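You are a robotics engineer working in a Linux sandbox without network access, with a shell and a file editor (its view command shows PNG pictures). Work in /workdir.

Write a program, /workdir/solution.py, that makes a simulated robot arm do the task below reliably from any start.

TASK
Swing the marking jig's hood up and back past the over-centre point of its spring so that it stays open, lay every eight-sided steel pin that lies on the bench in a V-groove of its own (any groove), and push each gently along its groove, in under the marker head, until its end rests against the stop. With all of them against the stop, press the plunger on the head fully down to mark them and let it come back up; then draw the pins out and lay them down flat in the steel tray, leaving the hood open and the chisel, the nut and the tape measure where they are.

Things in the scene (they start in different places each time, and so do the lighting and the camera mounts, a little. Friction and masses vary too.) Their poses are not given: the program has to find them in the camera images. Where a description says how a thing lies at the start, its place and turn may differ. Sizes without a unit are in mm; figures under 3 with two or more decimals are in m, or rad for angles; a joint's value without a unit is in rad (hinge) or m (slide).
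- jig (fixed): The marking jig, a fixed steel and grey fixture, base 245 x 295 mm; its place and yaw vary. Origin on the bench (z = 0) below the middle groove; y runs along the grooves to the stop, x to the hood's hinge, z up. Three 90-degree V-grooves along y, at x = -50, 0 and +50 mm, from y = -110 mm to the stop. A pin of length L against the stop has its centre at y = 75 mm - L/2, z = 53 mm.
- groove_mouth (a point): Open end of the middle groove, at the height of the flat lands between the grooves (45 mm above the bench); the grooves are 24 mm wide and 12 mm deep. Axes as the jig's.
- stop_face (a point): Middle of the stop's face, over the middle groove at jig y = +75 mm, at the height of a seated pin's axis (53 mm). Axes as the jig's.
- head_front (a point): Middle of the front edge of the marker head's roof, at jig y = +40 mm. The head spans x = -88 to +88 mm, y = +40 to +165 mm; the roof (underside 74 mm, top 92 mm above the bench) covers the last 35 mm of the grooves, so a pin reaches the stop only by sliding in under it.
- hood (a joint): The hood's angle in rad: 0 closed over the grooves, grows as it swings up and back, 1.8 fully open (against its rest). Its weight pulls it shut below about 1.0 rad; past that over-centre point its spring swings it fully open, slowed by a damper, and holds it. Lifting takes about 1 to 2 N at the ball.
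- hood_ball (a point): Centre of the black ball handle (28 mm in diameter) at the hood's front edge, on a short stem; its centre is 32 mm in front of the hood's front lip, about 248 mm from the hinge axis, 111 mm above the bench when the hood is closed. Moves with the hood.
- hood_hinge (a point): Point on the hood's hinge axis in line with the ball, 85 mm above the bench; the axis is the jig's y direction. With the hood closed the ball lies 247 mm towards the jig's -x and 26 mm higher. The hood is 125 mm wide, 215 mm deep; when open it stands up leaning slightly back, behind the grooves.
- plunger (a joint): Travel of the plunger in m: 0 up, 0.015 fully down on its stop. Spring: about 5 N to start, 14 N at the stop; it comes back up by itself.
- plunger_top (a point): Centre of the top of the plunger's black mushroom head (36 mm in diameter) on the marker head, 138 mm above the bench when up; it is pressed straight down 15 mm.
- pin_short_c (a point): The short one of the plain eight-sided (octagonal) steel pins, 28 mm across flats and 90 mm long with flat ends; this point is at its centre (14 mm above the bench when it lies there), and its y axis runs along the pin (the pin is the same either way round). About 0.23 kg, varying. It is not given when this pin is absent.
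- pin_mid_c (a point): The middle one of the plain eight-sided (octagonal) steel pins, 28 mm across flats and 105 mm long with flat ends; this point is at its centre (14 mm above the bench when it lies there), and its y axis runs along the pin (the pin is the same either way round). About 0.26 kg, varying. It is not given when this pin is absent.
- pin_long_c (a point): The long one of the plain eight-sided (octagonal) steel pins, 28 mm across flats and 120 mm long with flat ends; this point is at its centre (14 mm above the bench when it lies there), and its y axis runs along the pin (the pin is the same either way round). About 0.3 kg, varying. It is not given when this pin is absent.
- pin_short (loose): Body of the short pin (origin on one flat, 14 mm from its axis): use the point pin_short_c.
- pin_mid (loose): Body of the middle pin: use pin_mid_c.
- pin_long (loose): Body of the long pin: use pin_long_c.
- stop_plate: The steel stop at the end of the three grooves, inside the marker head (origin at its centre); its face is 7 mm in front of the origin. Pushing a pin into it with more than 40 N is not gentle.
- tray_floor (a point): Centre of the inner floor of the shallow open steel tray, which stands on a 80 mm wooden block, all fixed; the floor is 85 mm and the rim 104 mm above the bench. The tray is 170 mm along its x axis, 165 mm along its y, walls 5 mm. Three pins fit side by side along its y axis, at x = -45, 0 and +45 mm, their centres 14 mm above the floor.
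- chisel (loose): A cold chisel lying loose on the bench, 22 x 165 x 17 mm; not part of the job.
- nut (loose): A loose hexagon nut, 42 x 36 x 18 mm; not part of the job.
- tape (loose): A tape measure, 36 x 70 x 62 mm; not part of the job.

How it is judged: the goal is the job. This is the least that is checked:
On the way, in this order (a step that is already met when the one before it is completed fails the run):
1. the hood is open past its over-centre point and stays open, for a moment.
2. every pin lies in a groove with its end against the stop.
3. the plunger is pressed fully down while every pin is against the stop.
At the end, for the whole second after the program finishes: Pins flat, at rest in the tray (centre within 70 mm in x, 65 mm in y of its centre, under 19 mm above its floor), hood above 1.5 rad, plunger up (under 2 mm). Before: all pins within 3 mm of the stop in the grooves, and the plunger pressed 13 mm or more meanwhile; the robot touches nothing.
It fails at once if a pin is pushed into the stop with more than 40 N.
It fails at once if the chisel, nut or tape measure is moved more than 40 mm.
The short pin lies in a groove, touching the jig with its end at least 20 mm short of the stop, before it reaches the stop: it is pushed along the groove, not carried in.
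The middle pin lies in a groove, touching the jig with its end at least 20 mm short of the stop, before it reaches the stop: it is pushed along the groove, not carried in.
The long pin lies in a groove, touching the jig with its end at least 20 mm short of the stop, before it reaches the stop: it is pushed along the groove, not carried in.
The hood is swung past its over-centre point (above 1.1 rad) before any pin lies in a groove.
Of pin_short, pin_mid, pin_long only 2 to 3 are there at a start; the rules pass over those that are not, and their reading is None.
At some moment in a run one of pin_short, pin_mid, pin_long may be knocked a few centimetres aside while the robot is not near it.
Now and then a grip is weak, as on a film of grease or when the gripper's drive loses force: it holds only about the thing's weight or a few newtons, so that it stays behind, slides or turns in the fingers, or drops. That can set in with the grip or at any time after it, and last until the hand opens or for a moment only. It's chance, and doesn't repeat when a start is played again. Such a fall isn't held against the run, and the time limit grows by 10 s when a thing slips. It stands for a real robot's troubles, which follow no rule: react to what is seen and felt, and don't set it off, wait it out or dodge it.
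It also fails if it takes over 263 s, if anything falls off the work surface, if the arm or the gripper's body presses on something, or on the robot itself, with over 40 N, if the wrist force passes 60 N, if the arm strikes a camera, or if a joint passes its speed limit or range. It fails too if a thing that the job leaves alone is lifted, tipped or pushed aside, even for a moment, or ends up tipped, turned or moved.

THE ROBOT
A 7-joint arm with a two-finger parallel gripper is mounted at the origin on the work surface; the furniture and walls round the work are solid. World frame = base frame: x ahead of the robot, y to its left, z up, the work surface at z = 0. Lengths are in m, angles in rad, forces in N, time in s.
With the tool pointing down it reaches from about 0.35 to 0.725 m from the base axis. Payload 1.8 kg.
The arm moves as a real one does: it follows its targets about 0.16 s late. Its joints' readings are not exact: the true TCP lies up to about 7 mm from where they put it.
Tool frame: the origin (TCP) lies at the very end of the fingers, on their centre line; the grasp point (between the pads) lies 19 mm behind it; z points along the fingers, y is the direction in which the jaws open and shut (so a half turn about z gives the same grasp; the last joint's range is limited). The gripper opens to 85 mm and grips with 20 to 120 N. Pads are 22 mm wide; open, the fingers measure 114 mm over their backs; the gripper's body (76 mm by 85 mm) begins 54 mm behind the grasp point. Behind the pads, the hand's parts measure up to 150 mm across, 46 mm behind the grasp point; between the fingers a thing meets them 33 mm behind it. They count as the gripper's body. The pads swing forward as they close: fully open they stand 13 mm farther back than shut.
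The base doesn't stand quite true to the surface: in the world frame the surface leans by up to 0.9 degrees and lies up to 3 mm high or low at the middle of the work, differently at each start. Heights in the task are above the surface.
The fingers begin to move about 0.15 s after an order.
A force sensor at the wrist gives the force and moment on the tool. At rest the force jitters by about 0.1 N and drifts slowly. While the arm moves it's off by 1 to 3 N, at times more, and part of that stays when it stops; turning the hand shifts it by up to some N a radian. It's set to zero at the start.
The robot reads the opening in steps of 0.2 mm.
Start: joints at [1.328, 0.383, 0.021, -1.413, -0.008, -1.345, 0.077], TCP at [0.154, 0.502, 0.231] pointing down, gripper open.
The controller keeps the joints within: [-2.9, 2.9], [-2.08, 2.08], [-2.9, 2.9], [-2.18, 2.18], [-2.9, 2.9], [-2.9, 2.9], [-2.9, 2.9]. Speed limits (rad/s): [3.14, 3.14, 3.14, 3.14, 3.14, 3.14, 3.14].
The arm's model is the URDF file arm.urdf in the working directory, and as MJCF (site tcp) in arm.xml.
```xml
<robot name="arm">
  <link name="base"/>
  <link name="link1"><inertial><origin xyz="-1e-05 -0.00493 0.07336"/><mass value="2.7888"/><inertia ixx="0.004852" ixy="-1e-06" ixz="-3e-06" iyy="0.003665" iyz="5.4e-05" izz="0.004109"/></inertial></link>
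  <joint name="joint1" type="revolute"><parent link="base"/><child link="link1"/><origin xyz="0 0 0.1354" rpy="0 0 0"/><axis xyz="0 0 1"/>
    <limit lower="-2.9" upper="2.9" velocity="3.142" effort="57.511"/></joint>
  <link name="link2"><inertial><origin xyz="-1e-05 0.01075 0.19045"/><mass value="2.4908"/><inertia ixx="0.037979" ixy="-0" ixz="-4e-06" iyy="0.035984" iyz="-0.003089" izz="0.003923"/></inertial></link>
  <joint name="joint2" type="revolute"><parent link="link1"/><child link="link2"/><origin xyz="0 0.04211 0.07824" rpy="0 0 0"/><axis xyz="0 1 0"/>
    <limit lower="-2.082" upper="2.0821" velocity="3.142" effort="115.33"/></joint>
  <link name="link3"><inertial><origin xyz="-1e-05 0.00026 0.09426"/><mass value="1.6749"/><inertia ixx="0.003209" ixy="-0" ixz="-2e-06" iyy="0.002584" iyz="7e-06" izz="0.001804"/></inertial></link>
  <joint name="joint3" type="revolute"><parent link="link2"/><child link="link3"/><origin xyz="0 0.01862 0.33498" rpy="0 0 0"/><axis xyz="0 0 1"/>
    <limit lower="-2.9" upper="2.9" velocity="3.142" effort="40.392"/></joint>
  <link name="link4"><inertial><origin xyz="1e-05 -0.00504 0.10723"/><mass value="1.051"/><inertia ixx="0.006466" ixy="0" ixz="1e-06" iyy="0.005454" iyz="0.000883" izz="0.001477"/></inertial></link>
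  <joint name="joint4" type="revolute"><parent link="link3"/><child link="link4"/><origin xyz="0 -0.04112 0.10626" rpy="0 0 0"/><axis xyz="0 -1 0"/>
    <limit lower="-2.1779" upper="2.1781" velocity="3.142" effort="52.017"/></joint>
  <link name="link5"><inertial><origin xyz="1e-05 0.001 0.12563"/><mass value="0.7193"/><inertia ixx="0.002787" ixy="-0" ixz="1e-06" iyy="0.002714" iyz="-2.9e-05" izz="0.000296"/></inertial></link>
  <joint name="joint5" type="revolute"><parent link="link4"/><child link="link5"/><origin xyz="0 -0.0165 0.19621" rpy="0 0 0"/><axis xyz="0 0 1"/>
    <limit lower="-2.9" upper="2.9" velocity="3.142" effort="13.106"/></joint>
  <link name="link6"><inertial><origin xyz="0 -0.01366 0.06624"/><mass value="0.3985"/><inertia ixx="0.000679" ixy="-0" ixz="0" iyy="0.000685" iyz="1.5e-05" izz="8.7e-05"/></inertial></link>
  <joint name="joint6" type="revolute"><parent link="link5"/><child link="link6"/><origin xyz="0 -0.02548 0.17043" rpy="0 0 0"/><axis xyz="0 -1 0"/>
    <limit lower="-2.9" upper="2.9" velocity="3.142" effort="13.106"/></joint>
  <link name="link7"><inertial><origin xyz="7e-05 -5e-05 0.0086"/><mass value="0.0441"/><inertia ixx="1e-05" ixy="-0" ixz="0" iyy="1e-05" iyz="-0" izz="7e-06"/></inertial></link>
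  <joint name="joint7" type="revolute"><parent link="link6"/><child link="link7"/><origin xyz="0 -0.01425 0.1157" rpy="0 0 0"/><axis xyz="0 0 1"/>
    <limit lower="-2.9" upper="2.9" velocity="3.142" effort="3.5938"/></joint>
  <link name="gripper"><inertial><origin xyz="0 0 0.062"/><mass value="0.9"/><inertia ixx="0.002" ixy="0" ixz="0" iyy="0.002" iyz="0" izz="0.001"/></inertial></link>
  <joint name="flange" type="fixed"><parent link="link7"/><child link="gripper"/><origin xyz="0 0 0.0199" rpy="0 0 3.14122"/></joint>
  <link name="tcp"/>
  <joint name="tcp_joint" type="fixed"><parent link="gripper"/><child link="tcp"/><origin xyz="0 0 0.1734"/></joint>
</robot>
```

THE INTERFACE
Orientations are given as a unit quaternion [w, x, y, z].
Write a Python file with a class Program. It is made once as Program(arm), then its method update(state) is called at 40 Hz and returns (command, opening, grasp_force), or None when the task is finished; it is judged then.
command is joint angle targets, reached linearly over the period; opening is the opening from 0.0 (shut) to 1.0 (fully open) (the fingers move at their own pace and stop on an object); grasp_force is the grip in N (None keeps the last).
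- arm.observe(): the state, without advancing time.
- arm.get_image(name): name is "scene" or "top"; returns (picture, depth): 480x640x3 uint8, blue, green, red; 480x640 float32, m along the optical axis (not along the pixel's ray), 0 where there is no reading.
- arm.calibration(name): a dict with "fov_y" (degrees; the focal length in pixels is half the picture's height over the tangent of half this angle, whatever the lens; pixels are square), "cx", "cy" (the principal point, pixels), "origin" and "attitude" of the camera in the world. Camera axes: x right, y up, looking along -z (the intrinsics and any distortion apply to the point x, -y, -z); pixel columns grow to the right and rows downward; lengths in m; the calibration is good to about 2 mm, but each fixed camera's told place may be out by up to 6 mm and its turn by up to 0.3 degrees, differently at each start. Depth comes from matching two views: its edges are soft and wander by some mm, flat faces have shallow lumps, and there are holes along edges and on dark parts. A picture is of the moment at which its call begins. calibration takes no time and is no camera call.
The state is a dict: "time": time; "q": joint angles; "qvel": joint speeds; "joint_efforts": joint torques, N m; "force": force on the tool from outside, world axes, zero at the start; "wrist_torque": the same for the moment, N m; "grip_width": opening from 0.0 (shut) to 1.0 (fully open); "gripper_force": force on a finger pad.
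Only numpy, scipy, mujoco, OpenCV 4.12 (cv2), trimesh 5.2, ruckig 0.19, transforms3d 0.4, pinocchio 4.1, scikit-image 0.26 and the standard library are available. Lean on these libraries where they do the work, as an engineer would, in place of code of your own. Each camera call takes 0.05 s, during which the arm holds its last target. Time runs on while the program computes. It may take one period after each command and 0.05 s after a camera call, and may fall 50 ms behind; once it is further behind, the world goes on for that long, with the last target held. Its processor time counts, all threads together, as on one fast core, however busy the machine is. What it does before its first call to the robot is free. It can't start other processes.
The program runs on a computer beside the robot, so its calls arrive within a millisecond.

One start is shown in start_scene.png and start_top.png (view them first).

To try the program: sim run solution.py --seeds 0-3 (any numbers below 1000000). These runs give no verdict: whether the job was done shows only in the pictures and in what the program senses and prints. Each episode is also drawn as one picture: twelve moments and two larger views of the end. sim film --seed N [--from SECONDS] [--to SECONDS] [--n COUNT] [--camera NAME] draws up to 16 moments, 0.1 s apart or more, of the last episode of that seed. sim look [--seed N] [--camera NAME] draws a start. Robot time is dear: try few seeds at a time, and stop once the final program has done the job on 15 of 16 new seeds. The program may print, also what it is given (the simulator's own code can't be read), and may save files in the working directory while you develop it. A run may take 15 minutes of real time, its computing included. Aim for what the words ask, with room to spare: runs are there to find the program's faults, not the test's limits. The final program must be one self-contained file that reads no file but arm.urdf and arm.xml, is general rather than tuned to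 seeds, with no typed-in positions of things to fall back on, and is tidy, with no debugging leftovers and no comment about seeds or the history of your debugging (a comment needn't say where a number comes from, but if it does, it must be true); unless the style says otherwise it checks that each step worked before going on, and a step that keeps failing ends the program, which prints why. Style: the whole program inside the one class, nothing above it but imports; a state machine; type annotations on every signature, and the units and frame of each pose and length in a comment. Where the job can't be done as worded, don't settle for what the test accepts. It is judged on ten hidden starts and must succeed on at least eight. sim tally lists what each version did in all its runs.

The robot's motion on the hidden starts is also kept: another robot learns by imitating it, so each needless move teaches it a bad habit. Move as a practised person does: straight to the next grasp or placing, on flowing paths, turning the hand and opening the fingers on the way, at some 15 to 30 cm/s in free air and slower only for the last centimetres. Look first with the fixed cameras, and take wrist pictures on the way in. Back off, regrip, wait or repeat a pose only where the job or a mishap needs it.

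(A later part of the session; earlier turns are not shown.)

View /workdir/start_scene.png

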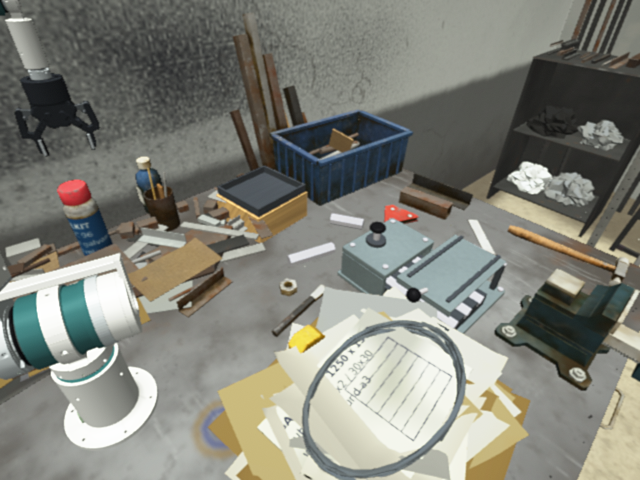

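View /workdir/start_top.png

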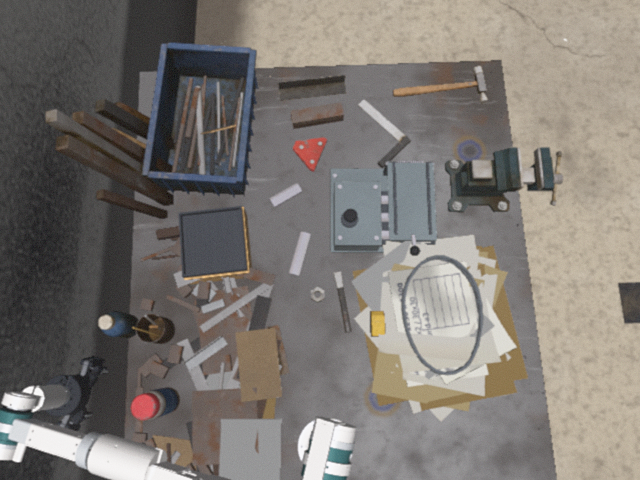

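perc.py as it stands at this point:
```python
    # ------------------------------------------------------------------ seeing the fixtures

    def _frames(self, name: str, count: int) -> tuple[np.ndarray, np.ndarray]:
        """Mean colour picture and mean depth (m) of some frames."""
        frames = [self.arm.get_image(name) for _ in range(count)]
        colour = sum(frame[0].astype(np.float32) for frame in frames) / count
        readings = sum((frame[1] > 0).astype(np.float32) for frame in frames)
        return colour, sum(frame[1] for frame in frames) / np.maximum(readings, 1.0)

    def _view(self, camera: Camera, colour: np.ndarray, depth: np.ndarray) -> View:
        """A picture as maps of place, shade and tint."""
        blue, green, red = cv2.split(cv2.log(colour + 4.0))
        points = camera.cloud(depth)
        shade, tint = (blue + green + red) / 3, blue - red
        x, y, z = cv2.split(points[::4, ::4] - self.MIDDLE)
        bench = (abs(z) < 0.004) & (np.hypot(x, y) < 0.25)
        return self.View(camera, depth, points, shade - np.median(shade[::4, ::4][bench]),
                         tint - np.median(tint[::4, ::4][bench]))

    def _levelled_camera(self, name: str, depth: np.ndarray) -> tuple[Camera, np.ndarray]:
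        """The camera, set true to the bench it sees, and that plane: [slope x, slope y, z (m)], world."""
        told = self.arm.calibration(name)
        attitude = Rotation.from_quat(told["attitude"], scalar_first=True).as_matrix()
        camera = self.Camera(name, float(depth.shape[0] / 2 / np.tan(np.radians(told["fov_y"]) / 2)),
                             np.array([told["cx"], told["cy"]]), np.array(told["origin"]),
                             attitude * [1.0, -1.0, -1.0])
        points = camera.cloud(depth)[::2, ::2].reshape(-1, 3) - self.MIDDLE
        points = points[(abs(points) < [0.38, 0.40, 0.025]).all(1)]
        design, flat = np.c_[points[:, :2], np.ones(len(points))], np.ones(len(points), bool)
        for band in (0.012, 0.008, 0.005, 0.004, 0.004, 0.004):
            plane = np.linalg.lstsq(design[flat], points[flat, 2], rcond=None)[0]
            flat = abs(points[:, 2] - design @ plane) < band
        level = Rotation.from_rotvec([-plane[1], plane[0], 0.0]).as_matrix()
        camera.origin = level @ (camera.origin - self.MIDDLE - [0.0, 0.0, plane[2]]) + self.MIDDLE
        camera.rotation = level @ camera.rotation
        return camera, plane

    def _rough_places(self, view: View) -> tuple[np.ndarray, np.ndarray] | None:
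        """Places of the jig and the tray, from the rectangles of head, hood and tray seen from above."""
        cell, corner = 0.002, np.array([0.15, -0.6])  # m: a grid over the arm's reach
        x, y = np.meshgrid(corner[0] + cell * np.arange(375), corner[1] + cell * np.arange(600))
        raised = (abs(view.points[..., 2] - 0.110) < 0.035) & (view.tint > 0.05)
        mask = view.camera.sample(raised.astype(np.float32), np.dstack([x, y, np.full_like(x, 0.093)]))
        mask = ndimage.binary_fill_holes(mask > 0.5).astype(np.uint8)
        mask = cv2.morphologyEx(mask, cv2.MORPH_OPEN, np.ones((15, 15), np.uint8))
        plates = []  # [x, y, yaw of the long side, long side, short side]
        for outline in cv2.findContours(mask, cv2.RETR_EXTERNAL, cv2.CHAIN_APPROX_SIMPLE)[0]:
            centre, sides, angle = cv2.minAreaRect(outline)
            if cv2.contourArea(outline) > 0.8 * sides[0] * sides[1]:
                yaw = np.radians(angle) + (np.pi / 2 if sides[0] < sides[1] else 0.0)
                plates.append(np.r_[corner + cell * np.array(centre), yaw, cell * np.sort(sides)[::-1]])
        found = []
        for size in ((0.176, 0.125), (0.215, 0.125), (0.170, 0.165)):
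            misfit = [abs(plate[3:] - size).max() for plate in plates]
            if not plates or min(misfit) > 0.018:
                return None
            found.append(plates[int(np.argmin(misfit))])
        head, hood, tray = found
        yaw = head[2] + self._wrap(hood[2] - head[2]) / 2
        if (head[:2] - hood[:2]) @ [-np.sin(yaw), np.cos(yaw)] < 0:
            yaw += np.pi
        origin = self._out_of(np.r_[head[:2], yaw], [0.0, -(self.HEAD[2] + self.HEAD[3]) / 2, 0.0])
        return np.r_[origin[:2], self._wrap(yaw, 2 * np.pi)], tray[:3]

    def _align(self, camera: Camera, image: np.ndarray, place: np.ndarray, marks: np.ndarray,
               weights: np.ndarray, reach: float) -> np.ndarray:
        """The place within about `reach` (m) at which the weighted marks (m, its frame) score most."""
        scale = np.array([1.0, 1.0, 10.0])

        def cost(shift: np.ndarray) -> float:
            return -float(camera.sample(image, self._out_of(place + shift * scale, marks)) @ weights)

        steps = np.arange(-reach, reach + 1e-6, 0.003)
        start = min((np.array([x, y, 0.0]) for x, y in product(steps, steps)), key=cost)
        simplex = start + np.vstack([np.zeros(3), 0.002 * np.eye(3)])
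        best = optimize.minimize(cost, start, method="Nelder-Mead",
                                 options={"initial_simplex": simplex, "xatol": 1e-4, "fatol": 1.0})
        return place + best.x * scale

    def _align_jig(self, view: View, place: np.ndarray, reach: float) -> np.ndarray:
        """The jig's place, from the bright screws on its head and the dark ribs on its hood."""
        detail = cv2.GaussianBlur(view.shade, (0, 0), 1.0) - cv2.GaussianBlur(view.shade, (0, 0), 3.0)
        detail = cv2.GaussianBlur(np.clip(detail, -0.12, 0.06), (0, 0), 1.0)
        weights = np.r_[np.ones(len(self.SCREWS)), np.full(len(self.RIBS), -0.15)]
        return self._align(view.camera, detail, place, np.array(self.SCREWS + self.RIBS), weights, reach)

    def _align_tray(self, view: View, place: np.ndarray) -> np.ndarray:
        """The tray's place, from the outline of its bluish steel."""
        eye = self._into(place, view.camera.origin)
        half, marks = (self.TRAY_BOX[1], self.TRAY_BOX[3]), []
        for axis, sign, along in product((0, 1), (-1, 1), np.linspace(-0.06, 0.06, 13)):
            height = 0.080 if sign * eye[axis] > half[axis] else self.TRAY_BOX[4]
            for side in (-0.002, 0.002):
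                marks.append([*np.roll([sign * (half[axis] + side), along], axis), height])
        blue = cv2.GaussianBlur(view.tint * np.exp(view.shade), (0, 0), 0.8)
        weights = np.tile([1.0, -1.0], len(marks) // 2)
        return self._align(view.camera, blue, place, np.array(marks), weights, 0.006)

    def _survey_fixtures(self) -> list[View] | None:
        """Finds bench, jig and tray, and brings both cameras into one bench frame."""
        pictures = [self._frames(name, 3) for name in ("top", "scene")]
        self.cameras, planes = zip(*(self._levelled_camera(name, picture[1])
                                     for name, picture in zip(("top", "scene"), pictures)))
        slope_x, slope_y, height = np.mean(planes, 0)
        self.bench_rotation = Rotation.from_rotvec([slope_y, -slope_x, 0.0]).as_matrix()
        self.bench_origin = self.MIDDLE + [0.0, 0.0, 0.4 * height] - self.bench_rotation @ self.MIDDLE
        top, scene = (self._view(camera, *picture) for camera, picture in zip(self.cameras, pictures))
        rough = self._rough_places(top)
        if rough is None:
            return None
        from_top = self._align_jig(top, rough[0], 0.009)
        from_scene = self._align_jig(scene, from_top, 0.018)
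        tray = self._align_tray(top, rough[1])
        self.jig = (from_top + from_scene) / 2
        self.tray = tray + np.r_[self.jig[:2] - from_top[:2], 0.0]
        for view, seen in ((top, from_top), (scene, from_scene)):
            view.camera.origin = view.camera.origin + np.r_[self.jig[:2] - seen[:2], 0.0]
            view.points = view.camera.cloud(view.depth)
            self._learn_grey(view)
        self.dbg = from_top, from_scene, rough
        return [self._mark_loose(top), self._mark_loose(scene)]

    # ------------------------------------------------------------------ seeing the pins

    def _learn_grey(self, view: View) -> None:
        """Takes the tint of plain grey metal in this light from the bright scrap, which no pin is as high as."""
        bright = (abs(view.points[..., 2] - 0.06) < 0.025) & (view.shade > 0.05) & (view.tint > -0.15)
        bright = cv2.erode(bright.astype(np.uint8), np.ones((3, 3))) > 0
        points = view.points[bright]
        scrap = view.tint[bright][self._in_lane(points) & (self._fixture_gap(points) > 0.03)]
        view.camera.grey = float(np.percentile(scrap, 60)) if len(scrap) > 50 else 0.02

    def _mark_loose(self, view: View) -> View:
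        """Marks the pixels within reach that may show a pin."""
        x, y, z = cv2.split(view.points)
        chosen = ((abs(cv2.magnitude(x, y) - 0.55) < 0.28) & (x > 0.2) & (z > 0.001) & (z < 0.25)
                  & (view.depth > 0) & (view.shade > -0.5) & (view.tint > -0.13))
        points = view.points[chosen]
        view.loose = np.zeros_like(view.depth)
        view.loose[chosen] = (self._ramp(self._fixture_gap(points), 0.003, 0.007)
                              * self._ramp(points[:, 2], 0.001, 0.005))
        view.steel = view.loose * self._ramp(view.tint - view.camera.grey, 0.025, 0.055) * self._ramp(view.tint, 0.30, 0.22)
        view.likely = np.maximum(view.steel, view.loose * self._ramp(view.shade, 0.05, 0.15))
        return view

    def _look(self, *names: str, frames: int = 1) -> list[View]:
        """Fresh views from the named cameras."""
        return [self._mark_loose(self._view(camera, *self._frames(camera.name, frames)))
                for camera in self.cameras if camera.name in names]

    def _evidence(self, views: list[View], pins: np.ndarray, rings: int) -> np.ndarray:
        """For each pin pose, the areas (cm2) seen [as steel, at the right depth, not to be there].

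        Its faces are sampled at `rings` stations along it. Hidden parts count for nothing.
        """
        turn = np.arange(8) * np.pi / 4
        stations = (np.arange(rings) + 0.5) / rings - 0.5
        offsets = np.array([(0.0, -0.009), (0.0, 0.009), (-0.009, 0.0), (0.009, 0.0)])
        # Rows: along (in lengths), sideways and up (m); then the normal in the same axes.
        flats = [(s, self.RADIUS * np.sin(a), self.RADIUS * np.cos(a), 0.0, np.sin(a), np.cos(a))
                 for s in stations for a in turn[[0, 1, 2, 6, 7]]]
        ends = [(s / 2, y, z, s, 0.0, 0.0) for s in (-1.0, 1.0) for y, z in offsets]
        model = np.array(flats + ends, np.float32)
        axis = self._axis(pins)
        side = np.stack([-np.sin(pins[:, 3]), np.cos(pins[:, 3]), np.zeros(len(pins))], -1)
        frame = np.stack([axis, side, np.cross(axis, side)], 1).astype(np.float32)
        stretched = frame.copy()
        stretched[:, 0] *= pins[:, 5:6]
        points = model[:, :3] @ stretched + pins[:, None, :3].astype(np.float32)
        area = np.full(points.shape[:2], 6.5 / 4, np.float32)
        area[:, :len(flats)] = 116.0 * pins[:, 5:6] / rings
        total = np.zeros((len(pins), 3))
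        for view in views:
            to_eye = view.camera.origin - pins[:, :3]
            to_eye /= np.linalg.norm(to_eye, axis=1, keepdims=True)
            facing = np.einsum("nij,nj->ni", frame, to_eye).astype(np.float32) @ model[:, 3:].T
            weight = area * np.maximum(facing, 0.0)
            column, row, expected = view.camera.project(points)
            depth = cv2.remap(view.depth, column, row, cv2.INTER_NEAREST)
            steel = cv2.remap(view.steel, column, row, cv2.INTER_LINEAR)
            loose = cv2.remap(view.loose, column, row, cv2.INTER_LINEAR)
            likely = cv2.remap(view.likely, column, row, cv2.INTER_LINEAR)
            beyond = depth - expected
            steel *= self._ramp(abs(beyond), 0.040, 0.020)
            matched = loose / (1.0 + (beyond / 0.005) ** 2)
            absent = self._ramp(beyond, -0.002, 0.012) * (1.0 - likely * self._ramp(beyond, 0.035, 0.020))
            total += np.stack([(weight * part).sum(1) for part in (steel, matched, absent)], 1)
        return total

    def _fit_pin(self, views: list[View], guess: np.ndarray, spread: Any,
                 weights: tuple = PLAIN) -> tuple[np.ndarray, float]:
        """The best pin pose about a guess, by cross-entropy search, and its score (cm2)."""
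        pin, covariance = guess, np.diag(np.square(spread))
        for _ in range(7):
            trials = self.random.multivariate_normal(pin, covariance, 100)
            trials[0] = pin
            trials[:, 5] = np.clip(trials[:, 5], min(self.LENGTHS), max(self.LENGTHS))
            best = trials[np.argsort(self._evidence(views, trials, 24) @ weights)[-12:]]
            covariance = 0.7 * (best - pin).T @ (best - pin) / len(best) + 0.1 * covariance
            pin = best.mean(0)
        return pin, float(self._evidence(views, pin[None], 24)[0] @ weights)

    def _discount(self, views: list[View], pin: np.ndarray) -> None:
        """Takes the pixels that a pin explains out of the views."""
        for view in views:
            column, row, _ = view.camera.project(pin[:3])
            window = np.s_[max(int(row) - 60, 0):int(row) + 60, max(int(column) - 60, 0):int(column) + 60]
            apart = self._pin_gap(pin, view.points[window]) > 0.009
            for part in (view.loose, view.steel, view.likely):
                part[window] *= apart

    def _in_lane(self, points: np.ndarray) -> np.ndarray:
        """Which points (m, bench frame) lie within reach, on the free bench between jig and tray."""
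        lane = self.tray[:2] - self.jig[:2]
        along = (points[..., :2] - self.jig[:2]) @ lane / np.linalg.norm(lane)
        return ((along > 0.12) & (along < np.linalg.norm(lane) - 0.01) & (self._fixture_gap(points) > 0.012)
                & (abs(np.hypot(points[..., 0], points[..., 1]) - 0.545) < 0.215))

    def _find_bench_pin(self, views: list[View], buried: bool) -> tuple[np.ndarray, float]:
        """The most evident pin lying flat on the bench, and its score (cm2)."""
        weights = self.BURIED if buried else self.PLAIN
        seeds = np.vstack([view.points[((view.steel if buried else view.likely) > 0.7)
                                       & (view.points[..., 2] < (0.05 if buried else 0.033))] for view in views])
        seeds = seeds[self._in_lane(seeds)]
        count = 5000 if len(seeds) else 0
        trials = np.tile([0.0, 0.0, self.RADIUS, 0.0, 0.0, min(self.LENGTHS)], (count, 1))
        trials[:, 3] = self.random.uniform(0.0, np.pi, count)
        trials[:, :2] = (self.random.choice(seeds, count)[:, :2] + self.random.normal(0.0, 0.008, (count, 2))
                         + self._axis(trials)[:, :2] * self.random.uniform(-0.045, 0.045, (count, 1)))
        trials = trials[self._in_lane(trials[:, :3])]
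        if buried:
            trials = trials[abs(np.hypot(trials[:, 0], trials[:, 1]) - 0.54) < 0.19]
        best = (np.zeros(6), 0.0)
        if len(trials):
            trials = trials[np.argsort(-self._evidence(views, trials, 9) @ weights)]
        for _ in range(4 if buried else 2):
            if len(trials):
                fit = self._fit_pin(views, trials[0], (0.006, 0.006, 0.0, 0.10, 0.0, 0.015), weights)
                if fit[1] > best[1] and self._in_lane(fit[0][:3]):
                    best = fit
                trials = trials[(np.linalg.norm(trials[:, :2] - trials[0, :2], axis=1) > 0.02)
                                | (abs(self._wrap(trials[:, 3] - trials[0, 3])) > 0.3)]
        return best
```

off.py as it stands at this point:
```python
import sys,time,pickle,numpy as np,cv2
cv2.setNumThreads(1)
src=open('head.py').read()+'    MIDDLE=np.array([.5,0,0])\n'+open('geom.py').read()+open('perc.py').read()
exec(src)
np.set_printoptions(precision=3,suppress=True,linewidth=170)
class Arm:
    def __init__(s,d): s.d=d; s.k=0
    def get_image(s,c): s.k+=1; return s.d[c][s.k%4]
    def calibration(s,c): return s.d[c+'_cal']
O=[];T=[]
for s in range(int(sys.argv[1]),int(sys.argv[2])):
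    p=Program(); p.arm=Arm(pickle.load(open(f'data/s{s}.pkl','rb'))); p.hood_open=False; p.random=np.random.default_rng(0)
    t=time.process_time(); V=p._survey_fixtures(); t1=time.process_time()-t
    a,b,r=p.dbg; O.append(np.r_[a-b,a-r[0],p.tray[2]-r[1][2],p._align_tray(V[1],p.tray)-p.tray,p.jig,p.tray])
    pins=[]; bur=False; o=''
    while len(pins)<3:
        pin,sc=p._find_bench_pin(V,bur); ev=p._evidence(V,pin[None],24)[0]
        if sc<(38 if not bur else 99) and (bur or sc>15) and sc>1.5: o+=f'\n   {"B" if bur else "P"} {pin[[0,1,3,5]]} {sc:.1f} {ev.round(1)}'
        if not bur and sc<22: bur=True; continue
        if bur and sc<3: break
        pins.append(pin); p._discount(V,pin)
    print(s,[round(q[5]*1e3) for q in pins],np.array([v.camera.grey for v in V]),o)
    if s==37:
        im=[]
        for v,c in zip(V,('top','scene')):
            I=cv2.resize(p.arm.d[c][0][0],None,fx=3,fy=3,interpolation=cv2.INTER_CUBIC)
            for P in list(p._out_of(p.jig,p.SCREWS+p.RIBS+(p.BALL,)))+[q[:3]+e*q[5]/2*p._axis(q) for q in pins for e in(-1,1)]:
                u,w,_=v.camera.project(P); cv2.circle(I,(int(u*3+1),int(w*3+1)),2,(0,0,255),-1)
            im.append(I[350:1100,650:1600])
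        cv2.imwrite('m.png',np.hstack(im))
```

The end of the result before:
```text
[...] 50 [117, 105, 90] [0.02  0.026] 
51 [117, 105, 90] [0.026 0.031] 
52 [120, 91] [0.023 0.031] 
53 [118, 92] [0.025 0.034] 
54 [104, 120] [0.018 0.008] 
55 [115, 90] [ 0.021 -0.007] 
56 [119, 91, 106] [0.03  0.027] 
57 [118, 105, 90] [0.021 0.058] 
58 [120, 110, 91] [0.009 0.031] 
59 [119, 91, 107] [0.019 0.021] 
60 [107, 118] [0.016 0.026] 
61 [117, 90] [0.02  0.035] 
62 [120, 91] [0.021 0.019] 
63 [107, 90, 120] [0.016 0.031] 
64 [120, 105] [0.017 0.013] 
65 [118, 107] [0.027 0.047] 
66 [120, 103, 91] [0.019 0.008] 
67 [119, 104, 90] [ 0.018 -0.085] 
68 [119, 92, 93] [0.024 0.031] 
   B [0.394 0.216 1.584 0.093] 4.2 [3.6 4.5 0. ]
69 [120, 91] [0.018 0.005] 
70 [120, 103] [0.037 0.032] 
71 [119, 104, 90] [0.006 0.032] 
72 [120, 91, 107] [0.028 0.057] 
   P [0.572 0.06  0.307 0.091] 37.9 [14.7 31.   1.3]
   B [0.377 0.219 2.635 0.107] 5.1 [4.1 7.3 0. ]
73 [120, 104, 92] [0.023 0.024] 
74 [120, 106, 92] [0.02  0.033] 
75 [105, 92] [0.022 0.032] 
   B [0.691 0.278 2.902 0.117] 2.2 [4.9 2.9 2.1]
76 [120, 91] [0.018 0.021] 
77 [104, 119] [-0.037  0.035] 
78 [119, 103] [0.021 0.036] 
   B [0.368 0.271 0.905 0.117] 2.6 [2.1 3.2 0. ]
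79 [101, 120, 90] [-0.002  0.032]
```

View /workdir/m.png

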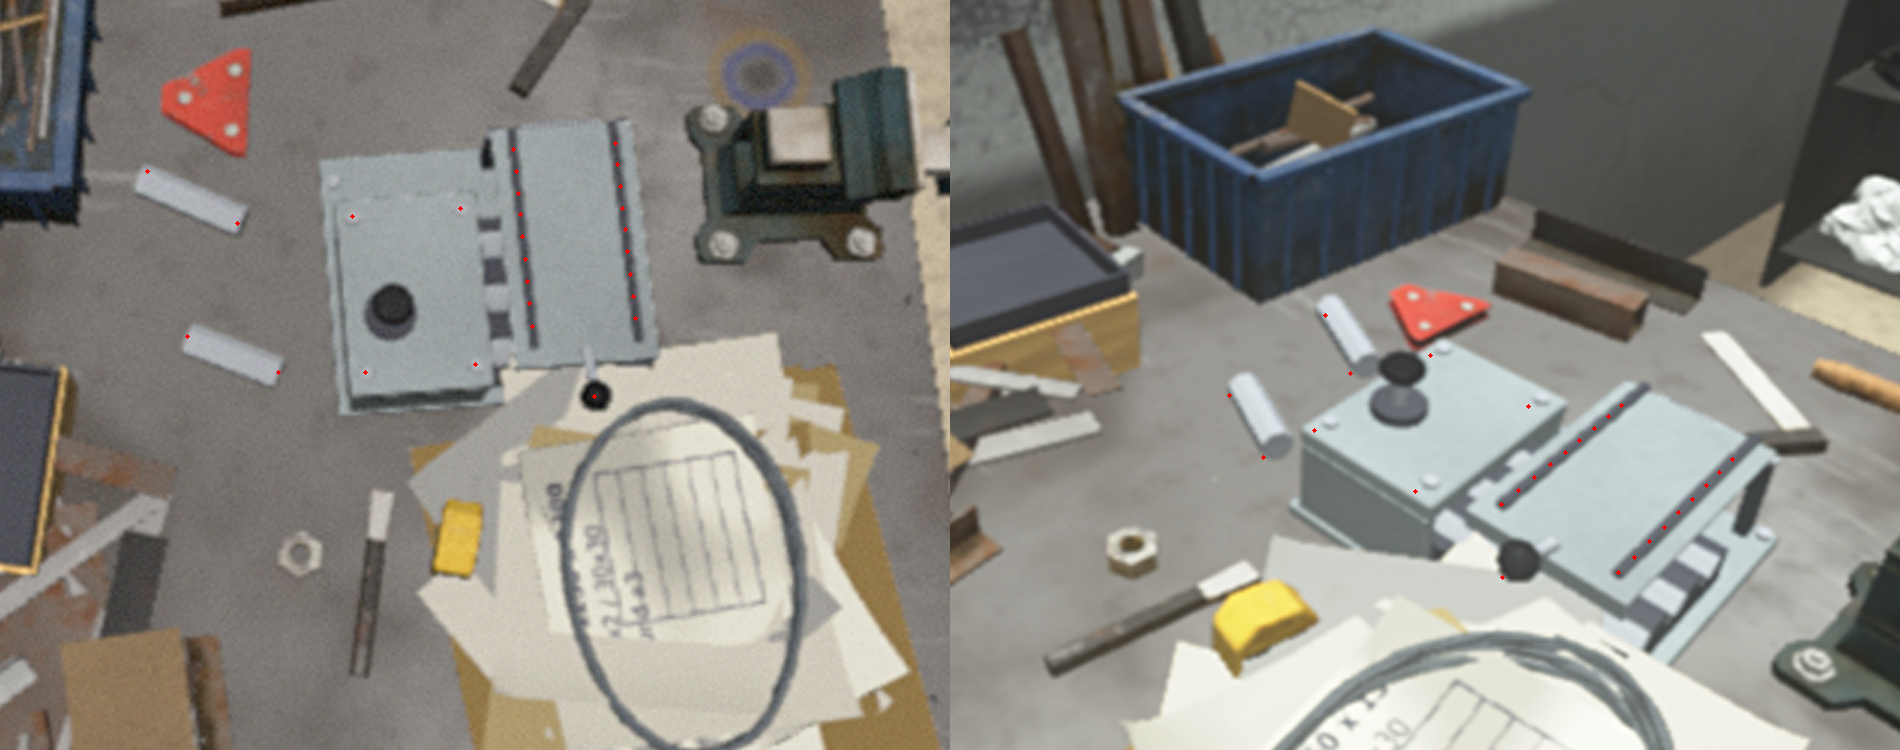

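```bash
cd /workdir; python - <<'E'
s=open('perc.py').read()
a=s.index("    def _align("); b=s.index("        steps = np.arange(-reach")
s=s[:a]+'''    def _align(self, camera: Camera, cues: list[tuple[np.ndarray, Any]], place: np.ndarray,
               reach: float) -> np.ndarray:
        """The place within about `reach` (m) at which each cue's map is highest at its marks (m, own frame)."""
        scale = np.array([1.0, 1.0, 10.0])

        def cost(shift: np.ndarray) -> float:
            return -sum(camera.sample(image, self._out_of(place + shift * scale, marks)).sum()
                        for image, marks in cues)

'''+s[b:]
a=s.index('        """The jig\'s place, from the bright'); b=s.index("    def _align_tray")
s=s[:a]+'''        """The jig's place, from its bright screws, its dark ribs and its two black knobs."""
        detail = cv2.GaussianBlur(view.shade, (0, 0), 1.0) - cv2.GaussianBlur(view.shade, (0, 0), 3.0)
        detail = cv2.GaussianBlur(np.clip(detail, -0.12, 0.06), (0, 0), 1.0)
        black = cv2.GaussianBlur(self._ramp(view.shade, -0.2, -0.5), (0, 0), 3.5)
        knobs = (self.BALL, np.subtract(self.PLUNGER, [0.0, 0.0, 0.004]))
        cues = [(detail, self.SCREWS), (-0.15 * detail, self.RIBS), (0.15 * black, knobs)]
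        return self._align(view.camera, cues, place, reach)

'''+s[b:]
s=s.replace('''        weights = np.tile([1.0, -1.0], len(marks) // 2)
        return self._align(view.camera, blue, place, np.array(marks), weights, 0.006)''','''        return self._align(view.camera, [(blue, marks[::2]), (-blue, marks[1::2])], place, 0.006)''')
s=s.replace("0.025, 0.055)","0.02, 0.05)").replace("np.percentile(scrap, 60)","np.median(scrap)")
s=s.replace("trials = trials[abs(np.hypot(trials[:, 0], trials[:, 1]) - 0.54) < 0.19]","""cover = views[0].camera.sample(views[0].points[..., 2], trials[:, :3])
            trials = trials[(cover > 0.02) & (cover < 0.10) & (np.hypot(trials[:, 0], trials[:, 1]) < 0.70)]""")
open('perc.py','w').write(s)
s=open('off.py').read()
s=s.replace("sc<(38 if","sc<(27 if").replace("sc>1.5","sc>.8").replace("sc<3:","sc<1.5:").replace("    print(s,[round","    if o: print(s,[round")+"O=np.array(O); print(O.mean(0)[:10]*1e3,O.std(0)[:10]*1e3,sep='\\n')\n"
open('off.py','w').write(s)
E
export OMP_NUM_THREADS=1; for k in 0 20 40 60; do python off.py $k $((k+20)) > o$k.log 2>&1 & done; wait; cat o0.log o20.log o40.log o60.log
```

```text
0 [106, 119, 97] [0.021 0.029] 
   B [0.253 0.287 2.29  0.097] 3.5 [3.6 1.7 0.3]
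1 [119, 94] [-0.016  0.029] 
   P [0.39  0.178 0.426 0.094] 26.8 [18.6 16.   0.2]
   B [0.389 0.179 0.35  0.09 ] 0.9 [2.  1.  0.8]
2 [102, 91, 95] [0.018 0.031] 
   B [0.387 0.212 1.466 0.095] 5.0 [4.3 5.4 0.1]
6 [91, 105, 116] [0.018 0.037] 
   B [0.369 0.217 1.553 0.116] 11.5 [10.1  9.5  0.1]
7 [117, 104, 91] [0.022 0.031] 
   B [0.356 0.214 2.822 0.091] 2.5 [2.3 2.5 0.2]
[ 0.428  1.645  3.37   3.297  1.418 -1.909 -1.135  0.914  3.214 -0.582]
[ 4.983  4.562  5.879  1.774  0.819 14.687  9.934  1.711  1.169  6.301]
21 [106, 91, 101] [0.018 0.021] 
   P [0.414 0.199 2.368 0.101] 26.0 [19.7 14.3  0.1]
23 [104, 120] [0.018 0.033] 
   B [0.452 0.218 1.327 0.091] 1.3 [1.6 0.6 0.3]
26 [106, 91] [0.017 0.033] 
   B [0.228 0.284 3.057 0.093] 1.4 [1.2 1.4 0. ]
32 [105, 118, 115] [0.021 0.028] 
   B [0.373 0.3   1.009 0.115] 2.0 [1.9 1.4 0. ]
37 [105, 91] [0.021 0.03 ] 
   P [ 0.311 -0.127  1.023  0.094] 16.5 [ 0.  16.6  0.1]
[-0.903  2.005  4.413  3.479  1.135  2.325 -3.282  1.452  3.883  0.669]
[ 4.68   5.583  4.937  1.719  1.046 14.356 12.843  1.791  1.202  4.272]
44 [91, 105] [-0.041 -0.006] 
   B [0.407 0.162 2.542 0.092] 1.5 [1.9 0.9 0.4]
52 [119, 91, 116] [0.02  0.026] 
   B [0.257 0.28  2.453 0.116] 2.6 [2.6 1.4 0.2]
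53 [119, 92, 92] [0.022 0.03 ] 
   B [0.246 0.289 2.35  0.092] 2.1 [2.2 1.4 0.2]
[ 1.364 -0.027  1.09   3.173  1.641 -1.191  2.46   1.099  3.158  0.03 ]
[ 5.411  5.538  5.056  1.952  0.553 13.969  7.653  2.165  1.77   4.637]
62 [120, 91, 115] [0.018 0.018] 
   B [0.355 0.278 1.008 0.115] 2.0 [1.9 1.5 0.1]
68 [120, 92, 115] [0.02  0.028] 
   B [0.394 0.227 1.595 0.115] 4.7 [3.9 5.3 0. ]
72 [120, 91, 106] [0.022 0.034] 
   B [0.374 0.211 2.851 0.106] 9.3 [8.  9.1 0.1]
77 [105, 120, 107] [-0.039  0.034] 
   B [ 0.419 -0.095  0.973  0.107] 2.4 [4.1 3.9 1.5]
78 [120, 103, 117] [0.019 0.035] 
   B [0.37  0.273 0.907 0.117] 3.6 [3.2 3.  0. ]
[ 0.259  1.445  2.068  4.375  1.87  11.286 -1.691  0.989  3.842  2.421]
[ 6.485  4.19   3.851  1.773  0.972 12.238 13.727  1.627  1.315  5.534]
```

```bash
cd /workdir; cat > exp1.py <<'E'
import numpy as np, pickle, mujoco, cv2
from scipy.spatial.transform import Rotation
exec(open('/workdir/head.py').read()+'    MIDDLE=np.array([.5,0,0])\n'+open('/workdir/geom.py').read()+open('/workdir/perc.py').read())
Base=Program
class Program(Base):
    def __init__(s,arm):
        s.arm=arm; s.hood_open=False; s.random=np.random.default_rng(0); s.m=mujoco.MjModel.from_xml_path('arm.xml'); s.d=mujoco.MjData(s.m)
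        s.g=s.run(); s.open=1.; s.log=[]; s.shots=[]; s.tag=''
    def fk(s,q):
        s.d.qpos[:]=q; mujoco.mj_kinematics(s.m,s.d); mujoco.mj_comPos(s.m,s.d)
        return s.bench_rotation.T@(s.d.site_xpos[0]-s.bench_origin), s.bench_rotation.T@s.d.site_xmat[0].reshape(3,3)
    def ik(s,p):
        R=Rotation.from_euler('z',p[3]).as_matrix()@np.diag([1,-1,-1.]); q=s.q.copy(); J=np.zeros((6,7))
        for _ in range(4):
            x,r=s.fk(q); e=np.r_[s.bench_rotation@(p[:3]-x),s.bench_rotation@Rotation.from_matrix(R@r.T).as_rotvec()]
            mujoco.mj_jacSite(s.m,s.d,J[:3],J[3:],0); J[:,2]=0
            q+=J.T@np.linalg.solve(J@J.T+1e-5*np.eye(6),e)
        s.q=q; s.p=p
    def go(s,p,T):
        a=s.p.copy(); n=int(T*40)
        for i in range(n):
            t=(i+1)/n; s.ik(a+(p-a)*t*t*(3-2*t)); yield
    def wait(s,T):
        for i in range(int(T*40)): yield
    def shot(s):
        s.shots.append((s.fk(s.st['q']),s.st['grip_width'],[s._frames(c,3) for c in('top','scene')]))
    def run(s):
        s._survey_fixtures(); s.q=s.st['q'].copy(); x,r=s.fk(s.q); s.p=np.r_[x,np.arctan2(r[1,0],r[0,0])]; print(s.p,s.jig,s.tray)
        y=s.jig[2]+np.pi/2; y=s.p[3]+s._wrap(y-s.p[3]+1.0)-1.0; print(y)
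        P=lambda *a:np.r_[s._out_of(s.jig,a),y]
        yield from s.go(np.r_[.45,.1,.22,y],2.5); yield from s.wait(.5); s.shot()
        s.open=.4; s.tag='close'; yield from s.wait(1.2); s.shot()
        s.p[3]=y
        yield from s.go(np.r_[.45,.1,.22,y+1.2],1.2); yield from s.wait(.5); s.shot(); s.open=0
        yield from s.go(P(.045,.09,.17),1.5); s.tag='down'
        yield from s.go(P(.045,.09,.11),.7)
        f0=s.st['force'].copy(); s.tag='touch'
        for i in range(200):
            s.ik(s.p-[0,0,.015/40,0]); yield
            if s.st['force'][2]-f0[2]>6: break
        s.tag='hold'; yield from s.wait(.8); s.shot()
        s.tag='up'; yield from s.go(s.p+[0,0,.006,0],1.5); yield from s.wait(.3)
        pickle.dump((s.log,s.shots,[vars(c) for c in s.cameras],s.jig),open('/workdir/data/e_%d.pkl'%(s.jig[0]*1e4),'wb'))
    def update(s,st):
        s.st=st
        try: next(s.g)
        except StopIteration: return None
        s.log.append((s.tag,st,s.p.copy(),s.fk(st['q'])[0],s.q.copy(),s.open))
        return s.q,s.open,40.
E
sim run exp1.py --seeds 0-1; ls data/e_*; python -c "import matplotlib"
```

```text
seed 0: ran (14.7 s, 0.12 s of it while the program computed)
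  peaks (forces smoothed over 0.04 s; joint_speed as a share of its limit): {'wrist_N': 13.28, 'joint_speed': 0.46}
  printed:
    [0.14962651 0.50664079 0.22270033 1.28047729] [ 0.58298608 -0.19833572 -0.14842245] [0.5393052  0.32688218 0.06591797]
    1.4223738751646167
seed 1: ran (14.72 s, 0.17 s of it while the program computed)
  peaks (forces smoothed over 0.04 s; joint_speed as a share of its limit): {'wrist_N': 12.15, 'joint_speed': 0.46}
  printed:
    [0.14489747 0.50320039 0.22495502 1.27566126] [ 0.57492647 -0.15896655  0.13430686] [0.52208798 0.33443097 3.11450594]
    1.7051031860200858
seed 0 drawn, picture: /workdir/pics/film_82_0.png
seed 1 drawn, picture: /workdir/pics/film_82_1.png
2 run
data/e_5749.pkl
data/e_5829.pkl
Traceback (most recent call last):
  File "<string>", line 1, in <module>
    import matplotlib
ModuleNotFoundError: No module named 'matplotlib'
```

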